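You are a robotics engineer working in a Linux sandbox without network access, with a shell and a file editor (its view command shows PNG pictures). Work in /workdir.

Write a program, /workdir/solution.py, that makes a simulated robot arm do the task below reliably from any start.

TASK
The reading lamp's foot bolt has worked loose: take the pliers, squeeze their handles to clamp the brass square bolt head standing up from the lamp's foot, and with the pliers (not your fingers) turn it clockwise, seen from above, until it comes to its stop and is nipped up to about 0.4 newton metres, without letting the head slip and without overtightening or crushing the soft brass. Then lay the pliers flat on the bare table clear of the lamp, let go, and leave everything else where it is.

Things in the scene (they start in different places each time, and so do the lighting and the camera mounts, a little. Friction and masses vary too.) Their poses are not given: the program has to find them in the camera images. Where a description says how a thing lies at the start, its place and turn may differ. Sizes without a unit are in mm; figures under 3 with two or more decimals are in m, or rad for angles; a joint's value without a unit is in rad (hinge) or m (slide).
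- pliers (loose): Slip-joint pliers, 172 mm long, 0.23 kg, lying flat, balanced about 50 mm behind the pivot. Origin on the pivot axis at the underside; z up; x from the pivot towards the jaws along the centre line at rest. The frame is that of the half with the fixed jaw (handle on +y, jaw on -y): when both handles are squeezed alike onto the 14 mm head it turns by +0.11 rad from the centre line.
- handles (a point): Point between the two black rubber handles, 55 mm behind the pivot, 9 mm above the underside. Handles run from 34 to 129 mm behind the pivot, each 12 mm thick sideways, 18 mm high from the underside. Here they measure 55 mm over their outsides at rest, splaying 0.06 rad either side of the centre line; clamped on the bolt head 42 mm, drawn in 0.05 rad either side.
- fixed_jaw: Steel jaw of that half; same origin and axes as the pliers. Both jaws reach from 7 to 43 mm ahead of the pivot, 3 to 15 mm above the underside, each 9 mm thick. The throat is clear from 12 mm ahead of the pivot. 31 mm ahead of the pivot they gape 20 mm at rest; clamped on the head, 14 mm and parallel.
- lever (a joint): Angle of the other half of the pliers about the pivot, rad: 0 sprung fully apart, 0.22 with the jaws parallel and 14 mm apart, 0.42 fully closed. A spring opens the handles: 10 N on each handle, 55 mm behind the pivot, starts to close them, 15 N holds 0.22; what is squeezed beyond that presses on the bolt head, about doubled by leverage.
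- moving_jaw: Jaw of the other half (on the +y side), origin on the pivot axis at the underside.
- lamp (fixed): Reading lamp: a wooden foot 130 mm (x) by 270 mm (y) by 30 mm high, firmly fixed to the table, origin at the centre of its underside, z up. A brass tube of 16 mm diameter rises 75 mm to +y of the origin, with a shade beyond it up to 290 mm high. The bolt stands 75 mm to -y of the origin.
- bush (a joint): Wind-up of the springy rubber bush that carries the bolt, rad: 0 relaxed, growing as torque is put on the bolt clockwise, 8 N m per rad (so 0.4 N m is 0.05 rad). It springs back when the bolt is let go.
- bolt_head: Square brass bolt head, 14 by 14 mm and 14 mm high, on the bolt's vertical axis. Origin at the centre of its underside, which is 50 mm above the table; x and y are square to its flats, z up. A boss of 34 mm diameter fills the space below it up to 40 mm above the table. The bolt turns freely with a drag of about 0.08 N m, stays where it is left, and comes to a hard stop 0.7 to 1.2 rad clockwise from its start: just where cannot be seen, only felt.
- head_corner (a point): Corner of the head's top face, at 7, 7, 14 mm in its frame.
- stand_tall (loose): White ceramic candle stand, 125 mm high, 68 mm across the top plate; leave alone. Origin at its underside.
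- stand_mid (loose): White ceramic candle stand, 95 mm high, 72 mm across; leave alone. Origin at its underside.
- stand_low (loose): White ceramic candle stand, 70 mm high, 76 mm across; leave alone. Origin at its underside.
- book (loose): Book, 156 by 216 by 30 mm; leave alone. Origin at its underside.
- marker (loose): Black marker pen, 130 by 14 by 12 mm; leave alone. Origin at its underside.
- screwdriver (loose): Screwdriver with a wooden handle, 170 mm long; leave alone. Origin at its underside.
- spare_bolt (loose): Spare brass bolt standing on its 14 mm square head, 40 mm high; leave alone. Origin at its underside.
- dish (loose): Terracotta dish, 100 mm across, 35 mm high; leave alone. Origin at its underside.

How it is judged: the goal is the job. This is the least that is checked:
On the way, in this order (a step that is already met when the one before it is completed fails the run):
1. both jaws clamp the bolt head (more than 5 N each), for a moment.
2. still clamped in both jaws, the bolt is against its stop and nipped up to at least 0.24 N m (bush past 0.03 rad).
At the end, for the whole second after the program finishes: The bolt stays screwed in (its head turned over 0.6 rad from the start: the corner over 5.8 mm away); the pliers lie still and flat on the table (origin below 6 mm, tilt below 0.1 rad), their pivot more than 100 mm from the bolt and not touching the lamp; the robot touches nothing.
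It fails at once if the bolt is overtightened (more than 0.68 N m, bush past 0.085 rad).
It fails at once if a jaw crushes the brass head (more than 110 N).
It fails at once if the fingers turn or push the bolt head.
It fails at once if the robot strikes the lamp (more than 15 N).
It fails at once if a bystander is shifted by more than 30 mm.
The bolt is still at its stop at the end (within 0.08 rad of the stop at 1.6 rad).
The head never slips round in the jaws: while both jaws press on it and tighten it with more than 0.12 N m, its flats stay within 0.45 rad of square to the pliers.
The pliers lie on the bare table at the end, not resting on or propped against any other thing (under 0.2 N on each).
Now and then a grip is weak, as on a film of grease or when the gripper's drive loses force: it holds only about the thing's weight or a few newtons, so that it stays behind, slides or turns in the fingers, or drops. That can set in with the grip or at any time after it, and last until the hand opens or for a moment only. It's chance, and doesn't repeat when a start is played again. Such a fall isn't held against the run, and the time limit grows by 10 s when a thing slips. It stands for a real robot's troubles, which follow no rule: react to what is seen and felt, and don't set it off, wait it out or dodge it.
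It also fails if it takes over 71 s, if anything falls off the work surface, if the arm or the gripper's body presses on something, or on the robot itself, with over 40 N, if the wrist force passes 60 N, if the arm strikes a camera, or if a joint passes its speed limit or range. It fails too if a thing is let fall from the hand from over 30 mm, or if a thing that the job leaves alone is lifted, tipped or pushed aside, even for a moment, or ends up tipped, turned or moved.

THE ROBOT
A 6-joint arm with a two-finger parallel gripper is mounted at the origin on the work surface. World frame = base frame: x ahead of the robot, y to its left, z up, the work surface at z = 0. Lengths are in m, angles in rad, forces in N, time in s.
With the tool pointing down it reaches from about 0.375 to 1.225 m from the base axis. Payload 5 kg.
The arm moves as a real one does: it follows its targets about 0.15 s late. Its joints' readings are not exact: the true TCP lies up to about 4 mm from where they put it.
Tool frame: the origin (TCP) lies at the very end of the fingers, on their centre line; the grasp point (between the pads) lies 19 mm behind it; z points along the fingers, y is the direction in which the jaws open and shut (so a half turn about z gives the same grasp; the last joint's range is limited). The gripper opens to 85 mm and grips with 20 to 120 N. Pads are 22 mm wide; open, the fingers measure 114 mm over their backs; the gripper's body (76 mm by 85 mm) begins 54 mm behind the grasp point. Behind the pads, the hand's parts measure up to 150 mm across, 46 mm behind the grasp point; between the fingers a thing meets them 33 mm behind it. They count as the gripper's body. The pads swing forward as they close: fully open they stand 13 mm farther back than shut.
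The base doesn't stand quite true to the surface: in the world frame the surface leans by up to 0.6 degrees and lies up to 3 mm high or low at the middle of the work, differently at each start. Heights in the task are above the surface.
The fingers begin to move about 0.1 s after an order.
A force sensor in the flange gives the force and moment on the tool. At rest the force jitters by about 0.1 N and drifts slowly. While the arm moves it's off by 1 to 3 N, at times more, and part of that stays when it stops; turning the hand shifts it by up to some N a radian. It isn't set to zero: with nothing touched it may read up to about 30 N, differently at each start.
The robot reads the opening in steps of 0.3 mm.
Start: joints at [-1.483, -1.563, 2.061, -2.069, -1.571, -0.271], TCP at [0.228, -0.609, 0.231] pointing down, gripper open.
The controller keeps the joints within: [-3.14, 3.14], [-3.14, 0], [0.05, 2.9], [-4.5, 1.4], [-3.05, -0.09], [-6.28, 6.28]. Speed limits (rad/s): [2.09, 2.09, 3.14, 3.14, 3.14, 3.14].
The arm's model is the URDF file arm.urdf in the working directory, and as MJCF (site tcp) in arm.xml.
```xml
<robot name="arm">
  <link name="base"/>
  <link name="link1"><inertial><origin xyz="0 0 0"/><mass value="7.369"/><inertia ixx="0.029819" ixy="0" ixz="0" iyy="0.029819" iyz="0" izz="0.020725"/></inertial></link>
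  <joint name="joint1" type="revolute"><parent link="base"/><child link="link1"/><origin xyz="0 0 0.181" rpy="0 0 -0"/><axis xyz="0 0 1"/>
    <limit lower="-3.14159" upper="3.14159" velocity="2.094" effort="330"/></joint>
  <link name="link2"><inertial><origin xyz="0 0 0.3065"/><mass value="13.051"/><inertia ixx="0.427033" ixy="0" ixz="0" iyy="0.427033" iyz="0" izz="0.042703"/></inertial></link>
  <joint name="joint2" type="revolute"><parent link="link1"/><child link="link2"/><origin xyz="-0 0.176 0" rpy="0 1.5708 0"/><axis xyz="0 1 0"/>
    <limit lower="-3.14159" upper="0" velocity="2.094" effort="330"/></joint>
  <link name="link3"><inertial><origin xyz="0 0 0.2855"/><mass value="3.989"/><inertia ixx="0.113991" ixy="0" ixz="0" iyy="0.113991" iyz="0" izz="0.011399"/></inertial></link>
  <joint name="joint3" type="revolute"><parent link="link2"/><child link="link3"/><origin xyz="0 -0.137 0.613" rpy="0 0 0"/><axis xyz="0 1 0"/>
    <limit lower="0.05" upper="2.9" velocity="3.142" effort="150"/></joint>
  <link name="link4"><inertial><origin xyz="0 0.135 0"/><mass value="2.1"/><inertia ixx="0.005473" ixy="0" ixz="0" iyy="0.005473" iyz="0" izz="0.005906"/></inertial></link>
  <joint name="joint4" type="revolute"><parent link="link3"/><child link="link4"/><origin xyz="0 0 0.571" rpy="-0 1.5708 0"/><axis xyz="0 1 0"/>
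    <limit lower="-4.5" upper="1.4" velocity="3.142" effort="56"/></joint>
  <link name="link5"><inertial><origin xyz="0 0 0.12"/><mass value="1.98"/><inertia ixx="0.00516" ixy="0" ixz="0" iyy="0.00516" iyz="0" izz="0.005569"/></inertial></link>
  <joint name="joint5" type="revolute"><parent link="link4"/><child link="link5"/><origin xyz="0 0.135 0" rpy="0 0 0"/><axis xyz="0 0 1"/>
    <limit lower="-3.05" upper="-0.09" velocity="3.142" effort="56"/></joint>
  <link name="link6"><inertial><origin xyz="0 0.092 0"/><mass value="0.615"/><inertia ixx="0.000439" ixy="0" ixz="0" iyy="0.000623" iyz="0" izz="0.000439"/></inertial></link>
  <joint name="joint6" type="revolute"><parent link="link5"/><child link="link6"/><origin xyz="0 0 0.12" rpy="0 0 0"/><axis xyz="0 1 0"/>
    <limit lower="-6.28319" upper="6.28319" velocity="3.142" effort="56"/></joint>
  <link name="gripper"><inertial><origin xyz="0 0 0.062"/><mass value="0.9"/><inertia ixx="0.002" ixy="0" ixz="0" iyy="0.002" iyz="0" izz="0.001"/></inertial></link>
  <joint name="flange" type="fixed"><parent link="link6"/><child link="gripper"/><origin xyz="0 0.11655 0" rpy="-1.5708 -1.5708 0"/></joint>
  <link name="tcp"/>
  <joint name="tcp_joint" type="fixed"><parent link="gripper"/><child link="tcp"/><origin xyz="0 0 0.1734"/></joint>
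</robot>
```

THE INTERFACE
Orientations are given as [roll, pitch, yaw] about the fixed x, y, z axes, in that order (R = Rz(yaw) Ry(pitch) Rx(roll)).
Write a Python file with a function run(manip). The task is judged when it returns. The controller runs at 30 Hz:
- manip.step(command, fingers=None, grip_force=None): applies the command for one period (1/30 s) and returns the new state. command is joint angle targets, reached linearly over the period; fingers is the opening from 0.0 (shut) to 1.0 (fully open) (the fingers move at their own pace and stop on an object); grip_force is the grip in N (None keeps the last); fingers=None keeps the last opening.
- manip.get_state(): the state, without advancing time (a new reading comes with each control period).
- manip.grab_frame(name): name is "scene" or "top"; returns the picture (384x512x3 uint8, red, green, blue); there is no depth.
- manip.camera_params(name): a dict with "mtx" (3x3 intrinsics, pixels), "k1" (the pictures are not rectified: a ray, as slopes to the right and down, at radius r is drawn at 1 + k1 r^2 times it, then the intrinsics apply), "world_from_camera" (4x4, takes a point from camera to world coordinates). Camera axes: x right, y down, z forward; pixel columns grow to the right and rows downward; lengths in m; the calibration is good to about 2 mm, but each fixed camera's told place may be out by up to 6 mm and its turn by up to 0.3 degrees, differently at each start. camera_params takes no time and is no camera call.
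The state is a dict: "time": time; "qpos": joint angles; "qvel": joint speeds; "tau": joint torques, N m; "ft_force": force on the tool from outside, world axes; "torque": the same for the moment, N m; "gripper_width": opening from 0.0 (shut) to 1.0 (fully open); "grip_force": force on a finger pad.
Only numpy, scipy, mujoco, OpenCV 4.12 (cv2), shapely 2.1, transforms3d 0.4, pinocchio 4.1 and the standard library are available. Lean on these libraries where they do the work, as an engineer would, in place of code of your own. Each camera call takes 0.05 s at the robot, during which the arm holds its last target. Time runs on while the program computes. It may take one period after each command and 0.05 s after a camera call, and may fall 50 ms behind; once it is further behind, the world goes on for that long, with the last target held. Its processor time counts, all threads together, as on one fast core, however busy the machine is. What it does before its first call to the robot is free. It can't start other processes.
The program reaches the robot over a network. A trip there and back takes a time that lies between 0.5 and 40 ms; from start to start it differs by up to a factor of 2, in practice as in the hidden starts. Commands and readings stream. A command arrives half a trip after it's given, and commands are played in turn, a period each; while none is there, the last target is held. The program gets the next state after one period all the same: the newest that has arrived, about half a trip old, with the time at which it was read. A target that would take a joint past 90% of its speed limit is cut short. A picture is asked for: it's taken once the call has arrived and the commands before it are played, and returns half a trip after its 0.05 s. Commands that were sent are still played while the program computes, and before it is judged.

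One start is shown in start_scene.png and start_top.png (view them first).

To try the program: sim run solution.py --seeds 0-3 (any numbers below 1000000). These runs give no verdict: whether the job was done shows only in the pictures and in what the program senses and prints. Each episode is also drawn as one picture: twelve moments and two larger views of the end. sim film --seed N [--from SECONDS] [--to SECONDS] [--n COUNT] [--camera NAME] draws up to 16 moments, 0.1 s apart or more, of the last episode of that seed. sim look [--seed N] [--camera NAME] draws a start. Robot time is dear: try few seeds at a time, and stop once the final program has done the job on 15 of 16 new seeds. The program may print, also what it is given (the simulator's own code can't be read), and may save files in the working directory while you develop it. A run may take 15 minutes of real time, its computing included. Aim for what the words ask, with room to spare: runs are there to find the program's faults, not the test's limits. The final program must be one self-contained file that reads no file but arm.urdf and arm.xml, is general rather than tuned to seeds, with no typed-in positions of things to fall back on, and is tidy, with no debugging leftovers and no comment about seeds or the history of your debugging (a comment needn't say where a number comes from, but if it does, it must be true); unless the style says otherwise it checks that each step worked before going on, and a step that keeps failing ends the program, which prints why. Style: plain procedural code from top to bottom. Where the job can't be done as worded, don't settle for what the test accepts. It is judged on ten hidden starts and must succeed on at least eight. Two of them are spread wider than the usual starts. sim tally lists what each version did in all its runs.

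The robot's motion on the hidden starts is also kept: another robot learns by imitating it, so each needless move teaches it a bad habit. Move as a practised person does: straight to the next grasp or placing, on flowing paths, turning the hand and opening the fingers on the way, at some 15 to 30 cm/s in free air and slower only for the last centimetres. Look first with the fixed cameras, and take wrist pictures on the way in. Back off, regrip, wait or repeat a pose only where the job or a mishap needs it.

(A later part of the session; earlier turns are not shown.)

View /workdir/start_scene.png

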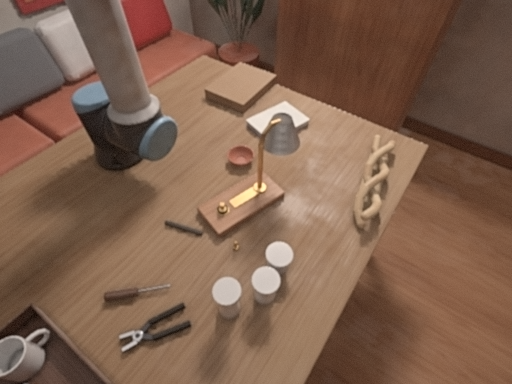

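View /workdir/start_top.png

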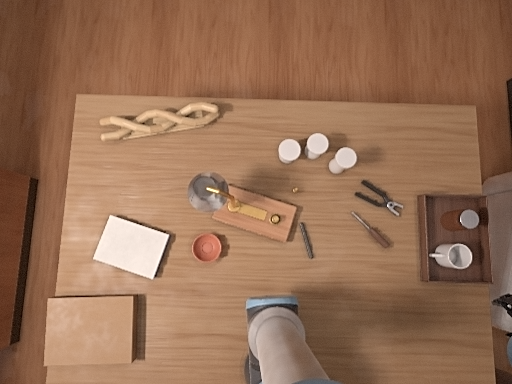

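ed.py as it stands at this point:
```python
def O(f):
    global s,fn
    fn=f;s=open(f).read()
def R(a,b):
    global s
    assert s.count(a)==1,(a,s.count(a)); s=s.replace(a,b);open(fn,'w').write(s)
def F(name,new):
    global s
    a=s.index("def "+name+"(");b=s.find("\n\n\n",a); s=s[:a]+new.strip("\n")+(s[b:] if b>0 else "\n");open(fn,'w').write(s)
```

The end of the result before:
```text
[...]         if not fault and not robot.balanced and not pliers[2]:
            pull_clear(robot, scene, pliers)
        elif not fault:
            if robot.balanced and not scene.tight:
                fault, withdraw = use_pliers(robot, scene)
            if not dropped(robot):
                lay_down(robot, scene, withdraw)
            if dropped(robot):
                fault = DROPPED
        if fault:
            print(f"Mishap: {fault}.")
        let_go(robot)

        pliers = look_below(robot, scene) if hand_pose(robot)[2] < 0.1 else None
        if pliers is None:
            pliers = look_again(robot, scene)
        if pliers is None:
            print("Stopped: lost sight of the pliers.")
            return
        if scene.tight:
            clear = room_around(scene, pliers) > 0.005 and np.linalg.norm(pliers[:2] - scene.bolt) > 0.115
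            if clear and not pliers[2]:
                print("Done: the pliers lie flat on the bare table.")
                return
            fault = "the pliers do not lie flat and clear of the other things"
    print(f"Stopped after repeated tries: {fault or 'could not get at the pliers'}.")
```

```bash
cd /workdir; python3 - <<'E'
from ed import *
O('part2.py')
R("def held_well(",'''def slackened(robot):
    return all(state["grip_force"] < 4 for state in robot.recent[-6:])


def held_well(''')
R('''stop=dropped):
        return DROPPED
''','''stop=slackened):
        return "the grip went slack on the way to the bolt"
''')
R('''    robot.grasp, robot.holding_width, robot.balanced = grasp_pose(back, lean), HOLD + SPLAY * back, back < 0.025
''','''    robot.grasp = grasp_pose(back, lean)
    robot.holding_width, robot.balanced = HOLD + SPLAY * back, back < 0.025
''')
R('''        robot.opening = max(robot.holding_width, robot.opening - (0.07 if robot.opening > 0.064 else 0.025) * DT)
''','''        closing_speed = 0.07 if robot.opening > 0.064 else 0.025
        robot.opening = max(robot.holding_width, robot.opening - closing_speed * DT)
''')
R("        if count <= 5:\n","        if count * DT < LAG + DT:       # the arm is still settling\n")
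R('''        cost = 0.006 * abs(lean) + (0 if scene.tight else 0.006 * jaws_hidden(robot, scene, grasp_pose(0, lean)))
        options += [(cost + 0.2 * back, back, lean) for back in ((0, 0.01, 0.02, 0.035) if pliers[2] else (0,))]
''','''        hidden = 0 if scene.tight else jaws_hidden(robot, scene, grasp_pose(0, lean))
        options += [(0.006 * (abs(lean) + hidden) + 0.2 * back, back, lean)
                    for back in ((0,) if lies_flat(pliers) else (0, 0.01, 0.02, 0.035))]
''')
R("        if not pliers[2]:\n","        if lies_flat(pliers):\n")
R("not robot.balanced and not pliers[2]","not robot.balanced and lies_flat(pliers)")
R("clear and not pliers[2]","clear and lies_flat(pliers)")
R("    doubt = 0.009 if robot.picked_at[2] else 0.002 + 0.01 * np.linalg.norm((spot - robot.picked_at)[:2])\n","    distance = np.linalg.norm((spot - robot.picked_at)[:2])\n    doubt = 0.002 + 0.01 * distance if lies_flat(robot.picked_at) else 0.009\n")
R("def room_around(",'''def lies_flat(pliers):
    """Pliers seen flat on the table are given a height of exactly zero."""
    return pliers[2] == 0


def room_around(''')
R("+ 0.01, room_at(scene, np.vstack(hands","+ 0.01,\n                   room_at(scene, np.vstack(hands")
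R("def take_pictures(","# ---------------------------------------------------------------- looking\n\ndef take_pictures(")
R("# Each returns None when it worked, or else what went wrong.","# A step that can fail returns None when it worked, or else what went wrong.")
R('''def slide_on(robot, scene, unloaded):
''','''def slide_on(robot, scene, unloaded):
    """Slides the open jaws around the head. If one meets it, corrects the bolt's place."""
''')
R('''def squeeze(robot, unloaded):
''','''def squeeze(robot, unloaded):
    """Clamps the head, letting it draw the hand into line."""
''')
O('part1.py')
R("# the cameras sharpen","# halo along edges")
R("# moment of the hand's and the pliers' weight about it if held level, N m","# weight of hand and pliers times its distance from that point, N m")
E
cat part1.py part2.py | grep -v '#DBG' > solution.py; awk 'length>112' solution.py; grep -n -i -e seed -e DBG -e 'print(' solution.py; wc -l solution.py; python3 -c "import solution"; sim run solution.py --seeds 1000-1007
```

```text
            if np.hypot(*wrist[:2]) < WRIST_REACH or clearance(scene, solids + [place(poses[1], handles)]) < 0.01:
        move(robot, [lifted, lifted + np.r_[way * distance / max(np.linalg.norm(way), distance), 0.04, 0, 0, 0]])
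105:def footprint(pose, outline):
416:    bare &= ~shapely.contains_xy(footprint(lamp, LAMP_FOOT), grid[..., 0], grid[..., 1])
475:    obstacles += [(footprint(lamp, outline), height) for outline, height in (
928:    print(f"Bolt turned {scene.turned:.2f} rad; torque at the stop {torque:.2f} N m.")
1016:        print(f"Taking a new bite: {fault}.")
1032:        print("Stopped: could not find the lamp and the pliers in the pictures.")
1048:            print(f"Mishap: {fault}.")
1055:            print("Stopped: lost sight of the pliers.")
1060:                print("Done: the pliers lie flat on the bare table.")
1063:    print(f"Stopped after repeated tries: {fault or 'could not get at the pliers'}.")
1063 solution.py
seed 1000: ran (25.45 s, 0.97 s of it while the program computed)
  peaks (forces smoothed over 0.04 s; joint_speed as a share of its limit): {'wrist_N': 11.48, 'joint_speed': 0.36}
  printed:
    Bolt turned 1.20 rad; torque at the stop 0.41 N m.
    Done: the pliers lie flat on the bare table.
seed 1001: ran (21.13 s, 0.95 s of it while the program computed)
  peaks (forces smoothed over 0.04 s; joint_speed as a share of its limit): {'wrist_N': 11.52, 'joint_speed': 0.47}
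  printed:
    Bolt turned 0.88 rad; torque at the stop 0.42 N m.
    Done: the pliers lie flat on the bare table.
seed 1002: ran (20.75 s, 0.93 s of it while the program computed)
  peaks (forces smoothed over 0.04 s; joint_speed as a share of its limit): {'wrist_N': 12.77, 'joint_speed': 0.42}
  printed:
    Bolt turned 1.12 rad; torque at the stop 0.45 N m.
    Done: the pliers lie flat on the bare table.
seed 1003: ran (20.53 s, 1.06 s of it while the program computed)
  peaks (forces smoothed over 0.04 s; joint_speed as a share of its limit): {'wrist_N': 12.28, 'joint_speed': 0.67}
  printed:
    Bolt turned 0.80 rad; torque at the stop 0.42 N m.
    Done: the pliers lie flat on the bare table.
seed 1004: ran (21.84 s, 0.89 s of it while the program computed)
  peaks (forces smoothed over 0.04 s; joint_speed as a share of its limit): {'wrist_N': 9.43, 'joint_speed': 0.56}
  printed:
    Bolt turned 1.12 rad; torque at the stop 0.41 N m.
    Done: the pliers lie flat on the bare table.
seed 1005: ran (20.46 s, 1.01 s of it while the program computed)
  peaks (forces smoothed over 0.04 s; joint_speed as a share of its limit): {'wrist_N': 11.19, 'joint_speed': 0.3}
  printed:
    Bolt turned 0.95 rad; torque at the stop 0.46 N m.
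    Done: the pliers lie flat on the bare table.
seed 1006: ran (21.63 s, 0.88 s of it while the program computed)
  peaks (forces smoothed over 0.04 s; joint_speed as a share of its limit): {'wrist_N': 8.88, 'joint_speed': 0.6}
  printed:
    Bolt turned 1.28 rad; torque at the stop 0.40 N m.
    Done: the pliers lie flat on the bare table.
seed 1007: ran (19.12 s, 0.95 s of it while the program computed)
  peaks (forces smoothed over 0.04 s; joint_speed as a share of its limit): {'wrist_N': 11.91, 'joint_speed': 0.56}
  printed:
    Bolt turned 0.89 rad; torque at the stop 0.45 N m.
    Done: the pliers lie flat on the bare table.
seed 1000 drawn, picture: /workdir/pics/film_64_1000.png
seed 1001 drawn, picture: /workdir/pics/film_64_1001.png
seed 1002 drawn, picture: /workdir/pics/film_64_1002.png
seed 1003 drawn, picture: /workdir/pics/film_64_1003.png
seed 1004 drawn, picture: /workdir/pics/film_64_1004.png
seed 1005 drawn, picture: /workdir/pics/film_64_1005.png
seed 1006 drawn, picture: /workdir/pics/film_64_1006.png
seed 1007 drawn, picture: /workdir/pics/film_64_1007.png
8 run
```

```bash
cd /workdir; sim run solution.py --seeds 1008-1015 | grep -v -e drawn -e printed
for s in $(seq 1000 1015); do sim look --seed $s --camera scene | sed 's/.*: //' ; done > looks.txt
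python3 - <<'E'
import cv2,numpy as np,glob
ims=[]
for s,f in zip(range(1000,1016),open('/workdir/looks.txt').read().split()):
    a=cv2.imread(f);b=cv2.resize(cv2.imread(glob.glob(f'/workdir/pics/film_*_{s}.png')[0])[675:,600:],(512,384),interpolation=cv2.INTER_AREA)
    d=(128+2*(cv2.GaussianBlur(b,(0,0),.7).astype(float)-cv2.GaussianBlur(a,(0,0),.7))).clip(0,255).astype('u1')
    im=np.hstack([b[100:370,110:370],d[100:370,110:370]]).copy();cv2.putText(im,str(s),(4,262),0,.6,(255,255,255),2);ims.append(im)
ims+=[im*0]*2
cv2.imwrite('/workdir/pics/z.png',np.vstack([np.hstack(ims[i*3:i*3+3]) for i in range(6)]))
E
```

View /workdir/pics/z.png

View /workdir/pics/film_64_1000.png

```text
seed 1008: ran (20.24 s, 0.97 s of it while the program computed)
  peaks (forces smoothed over 0.04 s; joint_speed as a share of its limit): {'wrist_N': 12.99, 'joint_speed': 0.41}
    Bolt turned 0.97 rad; torque at the stop 0.42 N m.
    Done: the pliers lie flat on the bare table.
seed 1009: ran (19.22 s, 0.95 s of it while the program computed)
  peaks (forces smoothed over 0.04 s; joint_speed as a share of its limit): {'wrist_N': 14.77, 'joint_speed': 0.23}
    Bolt turned 0.87 rad; torque at the stop 0.49 N m.
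    Done: the pliers lie flat on the bare table.
seed 1010: ran (21.74 s, 1.07 s of it while the program computed)
  peaks (forces smoothed over 0.04 s; joint_speed as a share of its limit): {'wrist_N': 10.36, 'joint_speed': 0.52}
    Bolt turned 1.15 rad; torque at the stop 0.31 N m.
    Done: the pliers lie flat on the bare table.
seed 1011: ran (19.77 s, 0.94 s of it while the program computed)
  peaks (forces smoothed over 0.04 s; joint_speed as a share of its limit): {'wrist_N': 9.07, 'joint_speed': 0.42}
    Bolt turned 0.79 rad; torque at the stop 0.40 N m.
    Done: the pliers lie flat on the bare table.
seed 1012: ran (20.7 s, 0.94 s of it while the program computed)
  peaks (forces smoothed over 0.04 s; joint_speed as a share of its limit): {'wrist_N': 24.14, 'joint_speed': 0.48}
    Bolt turned 1.24 rad; torque at the stop 0.42 N m.
    Done: the pliers lie flat on the bare table.
seed 1013: ran (19.31 s, 0.96 s of it while the program computed)
  peaks (forces smoothed over 0.04 s; joint_speed as a share of its limit): {'wrist_N': 13.9, 'joint_speed': 0.58}
    Bolt turned 0.91 rad; torque at the stop 0.40 N m.
    Done: the pliers lie flat on the bare table.
seed 1014: ran (21.06 s, 1.01 s of it while the program computed)
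  peaks (forces smoothed over 0.04 s; joint_speed as a share of its limit): {'wrist_N': 10.12, 'joint_speed': 0.55}
    Bolt turned 1.05 rad; torque at the stop 0.30 N m.
    Done: the pliers lie flat on the bare table.
seed 1015: ran (18.67 s, 1.02 s of it while the program computed)
  peaks (forces smoothed over 0.04 s; joint_speed as a share of its limit): {'wrist_N': 13.98, 'joint_speed': 0.27}
    Bolt turned 0.73 rad; torque at the stop 0.41 N m.
    Done: the pliers lie flat on the bare table.
8 run
```

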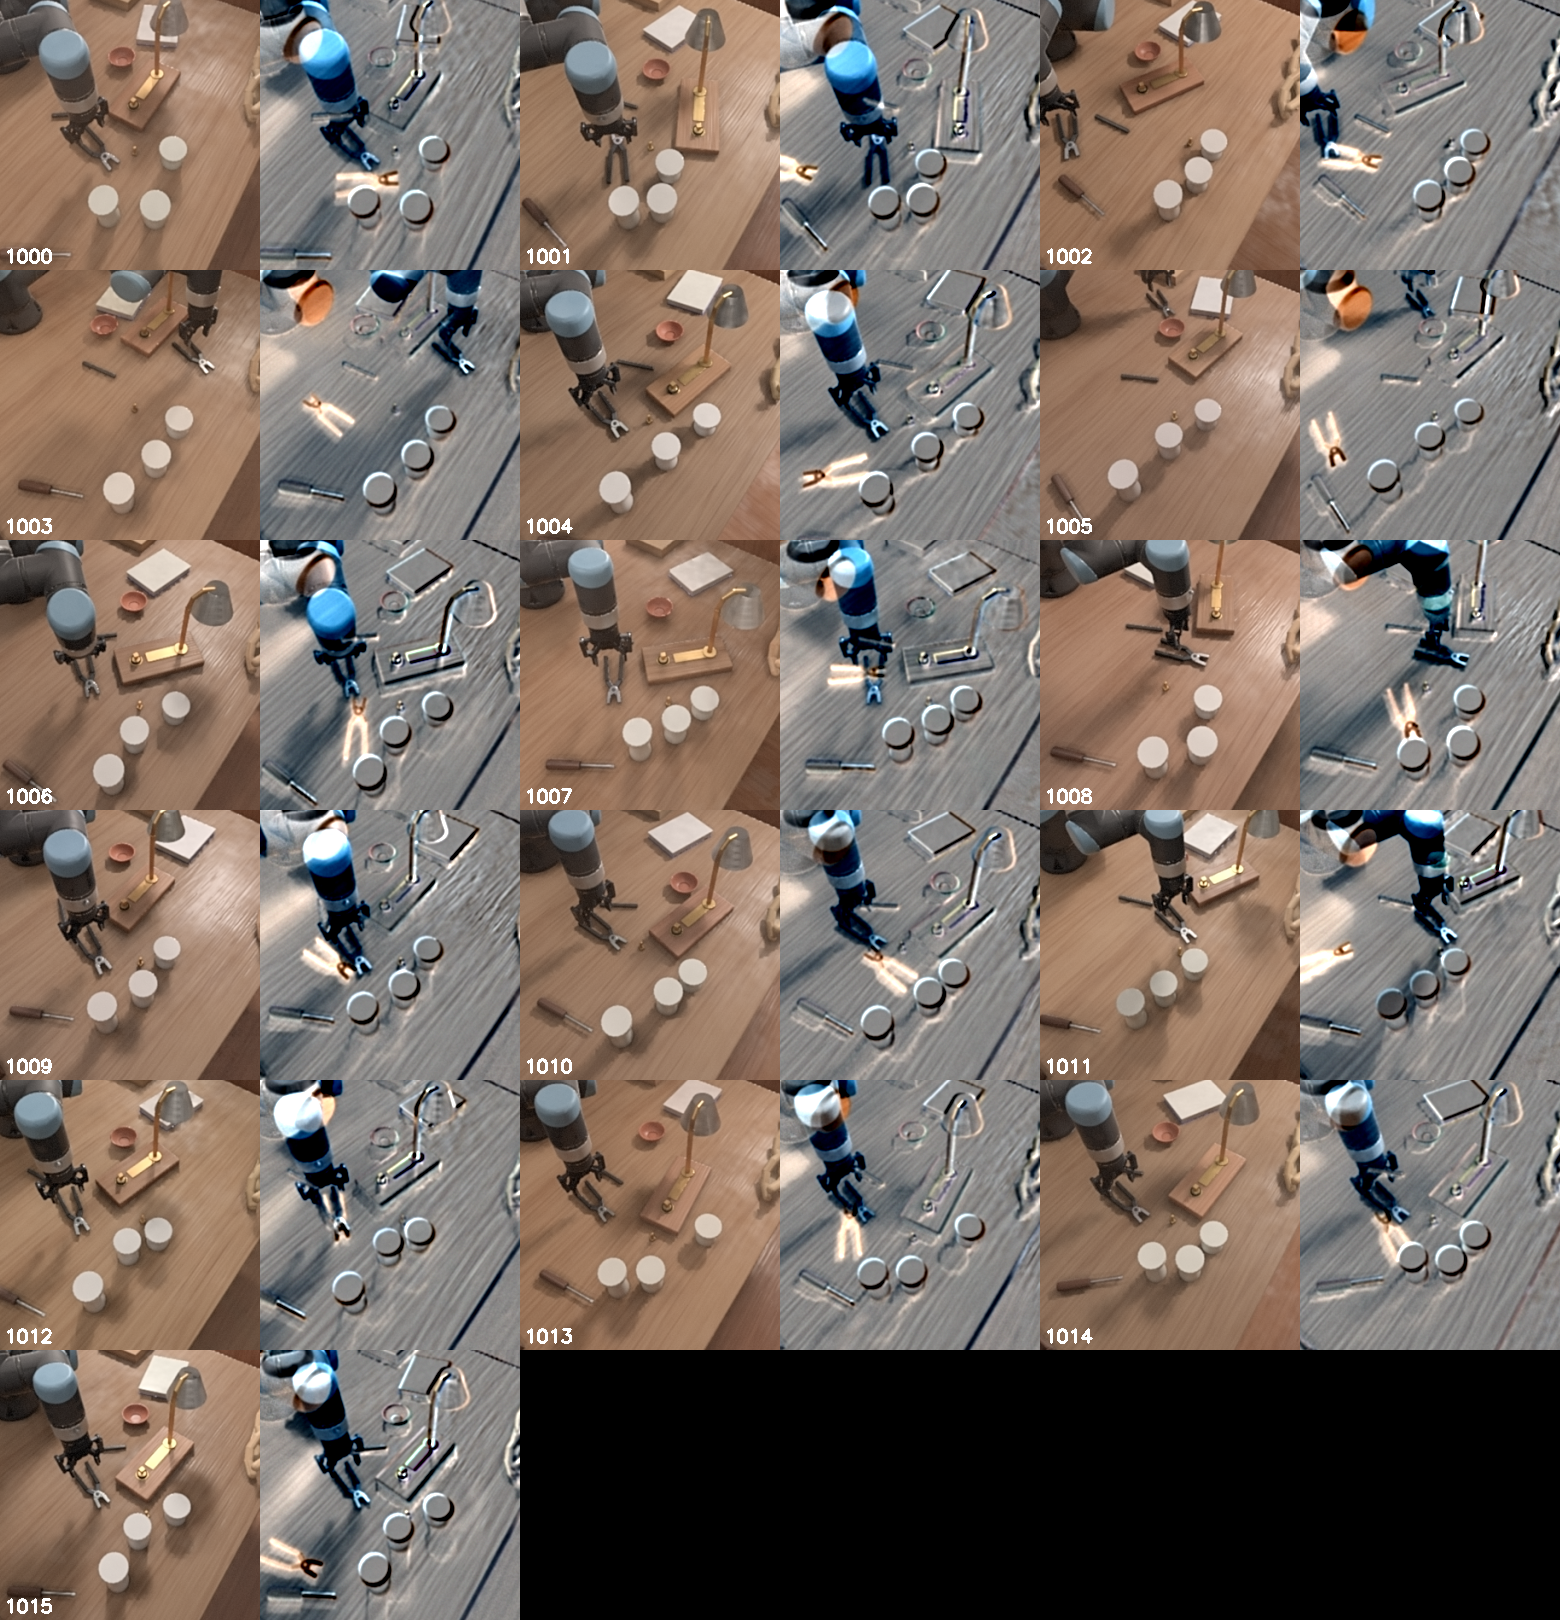

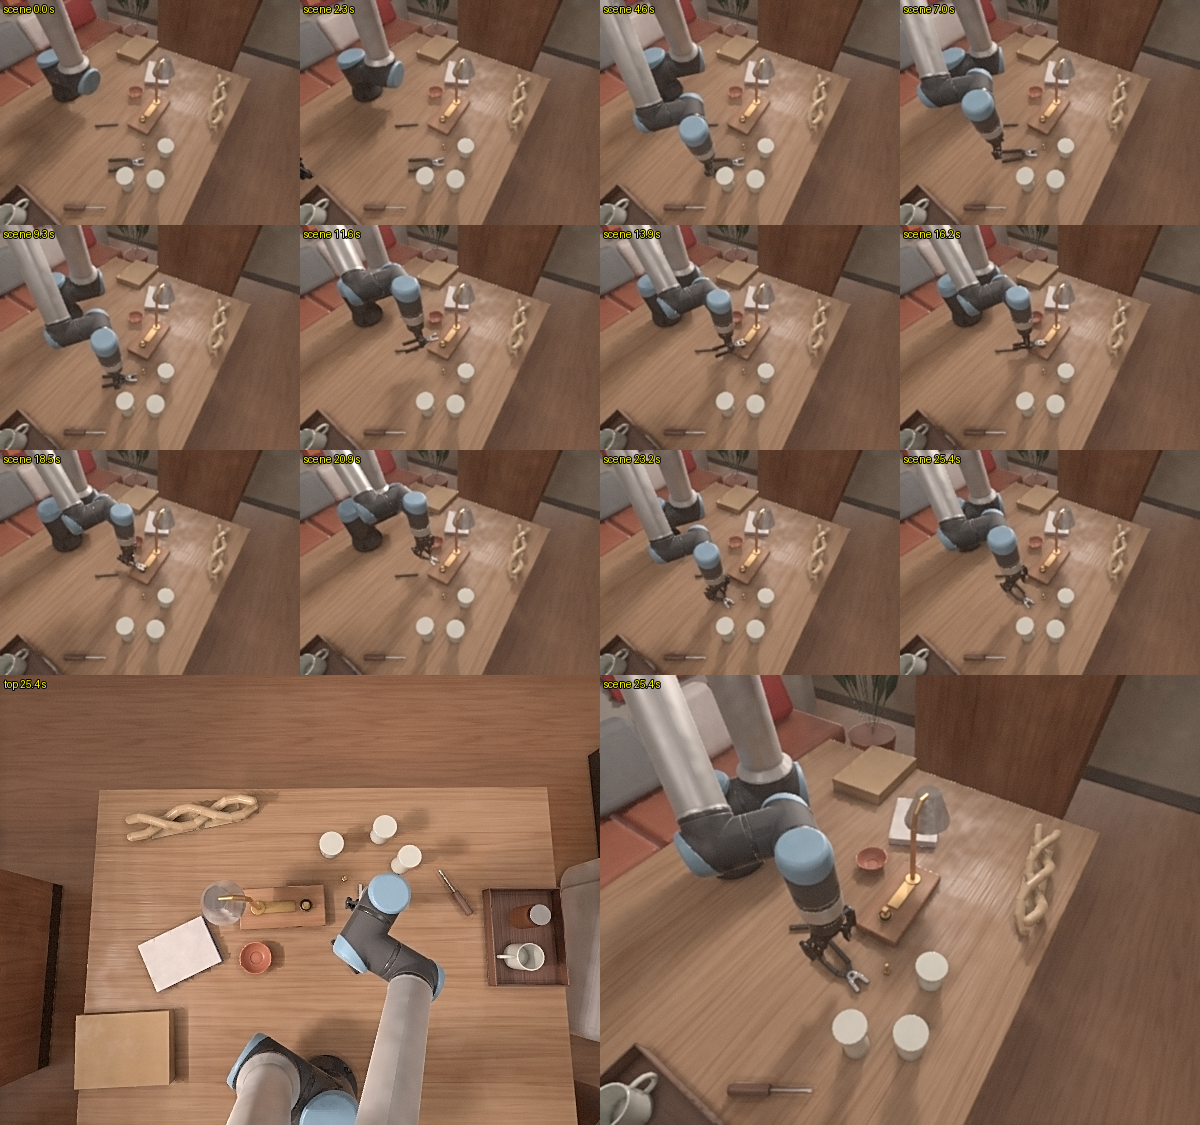

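```bash
cd /workdir; sim tally | tail -40; grep -n -e 'open(' -e pickle -e from_xml solution.py
```

```text
versions 1-7: 23 runs
version 8, dev.py: 6 runs, on seeds 2-3,5-7,9; peak wrist force 19 N, highest fall 0 mm, largest shift of a thing to be left alone 0 mm
version 9, dev.py: 4 runs, on seeds 2,5,9,11; peak wrist force 19 N, highest fall 0 mm, largest shift of a thing to be left alone 0 mm
version 10, dev.py: 8 runs, on seeds 12-19; peak wrist force 22 N, highest fall 0 mm, largest shift of a thing to be left alone 0 mm
version 11, dev.py: 1 runs, on seeds 12; peak wrist force 12 N, highest fall 28 mm, largest shift of a thing to be left alone 0 mm
version 12, dev.py: 1 runs, on seeds 15; peak wrist force 8 N, highest fall 4 mm, largest shift of a thing to be left alone 0 mm
version 13, dev.py: 1 runs, on seeds 17; peak wrist force 14 N, highest fall 4 mm, largest shift of a thing to be left alone 0 mm
version 14, dev.py: 7 runs, on seeds 23,36,49,53,56,60,64; peak wrist force 57 N, highest fall 0 mm, largest shift of a thing to be left alone 1 mm
version 15, dev.py: 2 runs, on seeds 6,23; peak wrist force 14 N, highest fall 0 mm, largest shift of a thing to be left alone 0 mm
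version 16, dev.py: 1 runs, on seeds 22; peak wrist force 12 N, highest fall 0 mm, largest shift of a thing to be left alone 0 mm
version 17, dev.py: 1 runs, on seeds 66; peak wrist force 14 N, highest fall 1 mm, largest shift of a thing to be left alone 0 mm
version 18, dev.py: 1 runs, on seeds 26; peak wrist force 15 N, highest fall 0 mm, largest shift of a thing to be left alone 0 mm
version 19, solution.py as it stands: 16 runs, on seeds 1000-1015; peak wrist force 24 N, highest fall 0 mm, largest shift of a thing to be left alone 0 mm
15:MODEL = mujoco.MjModel.from_xml_path("arm.xml")
```

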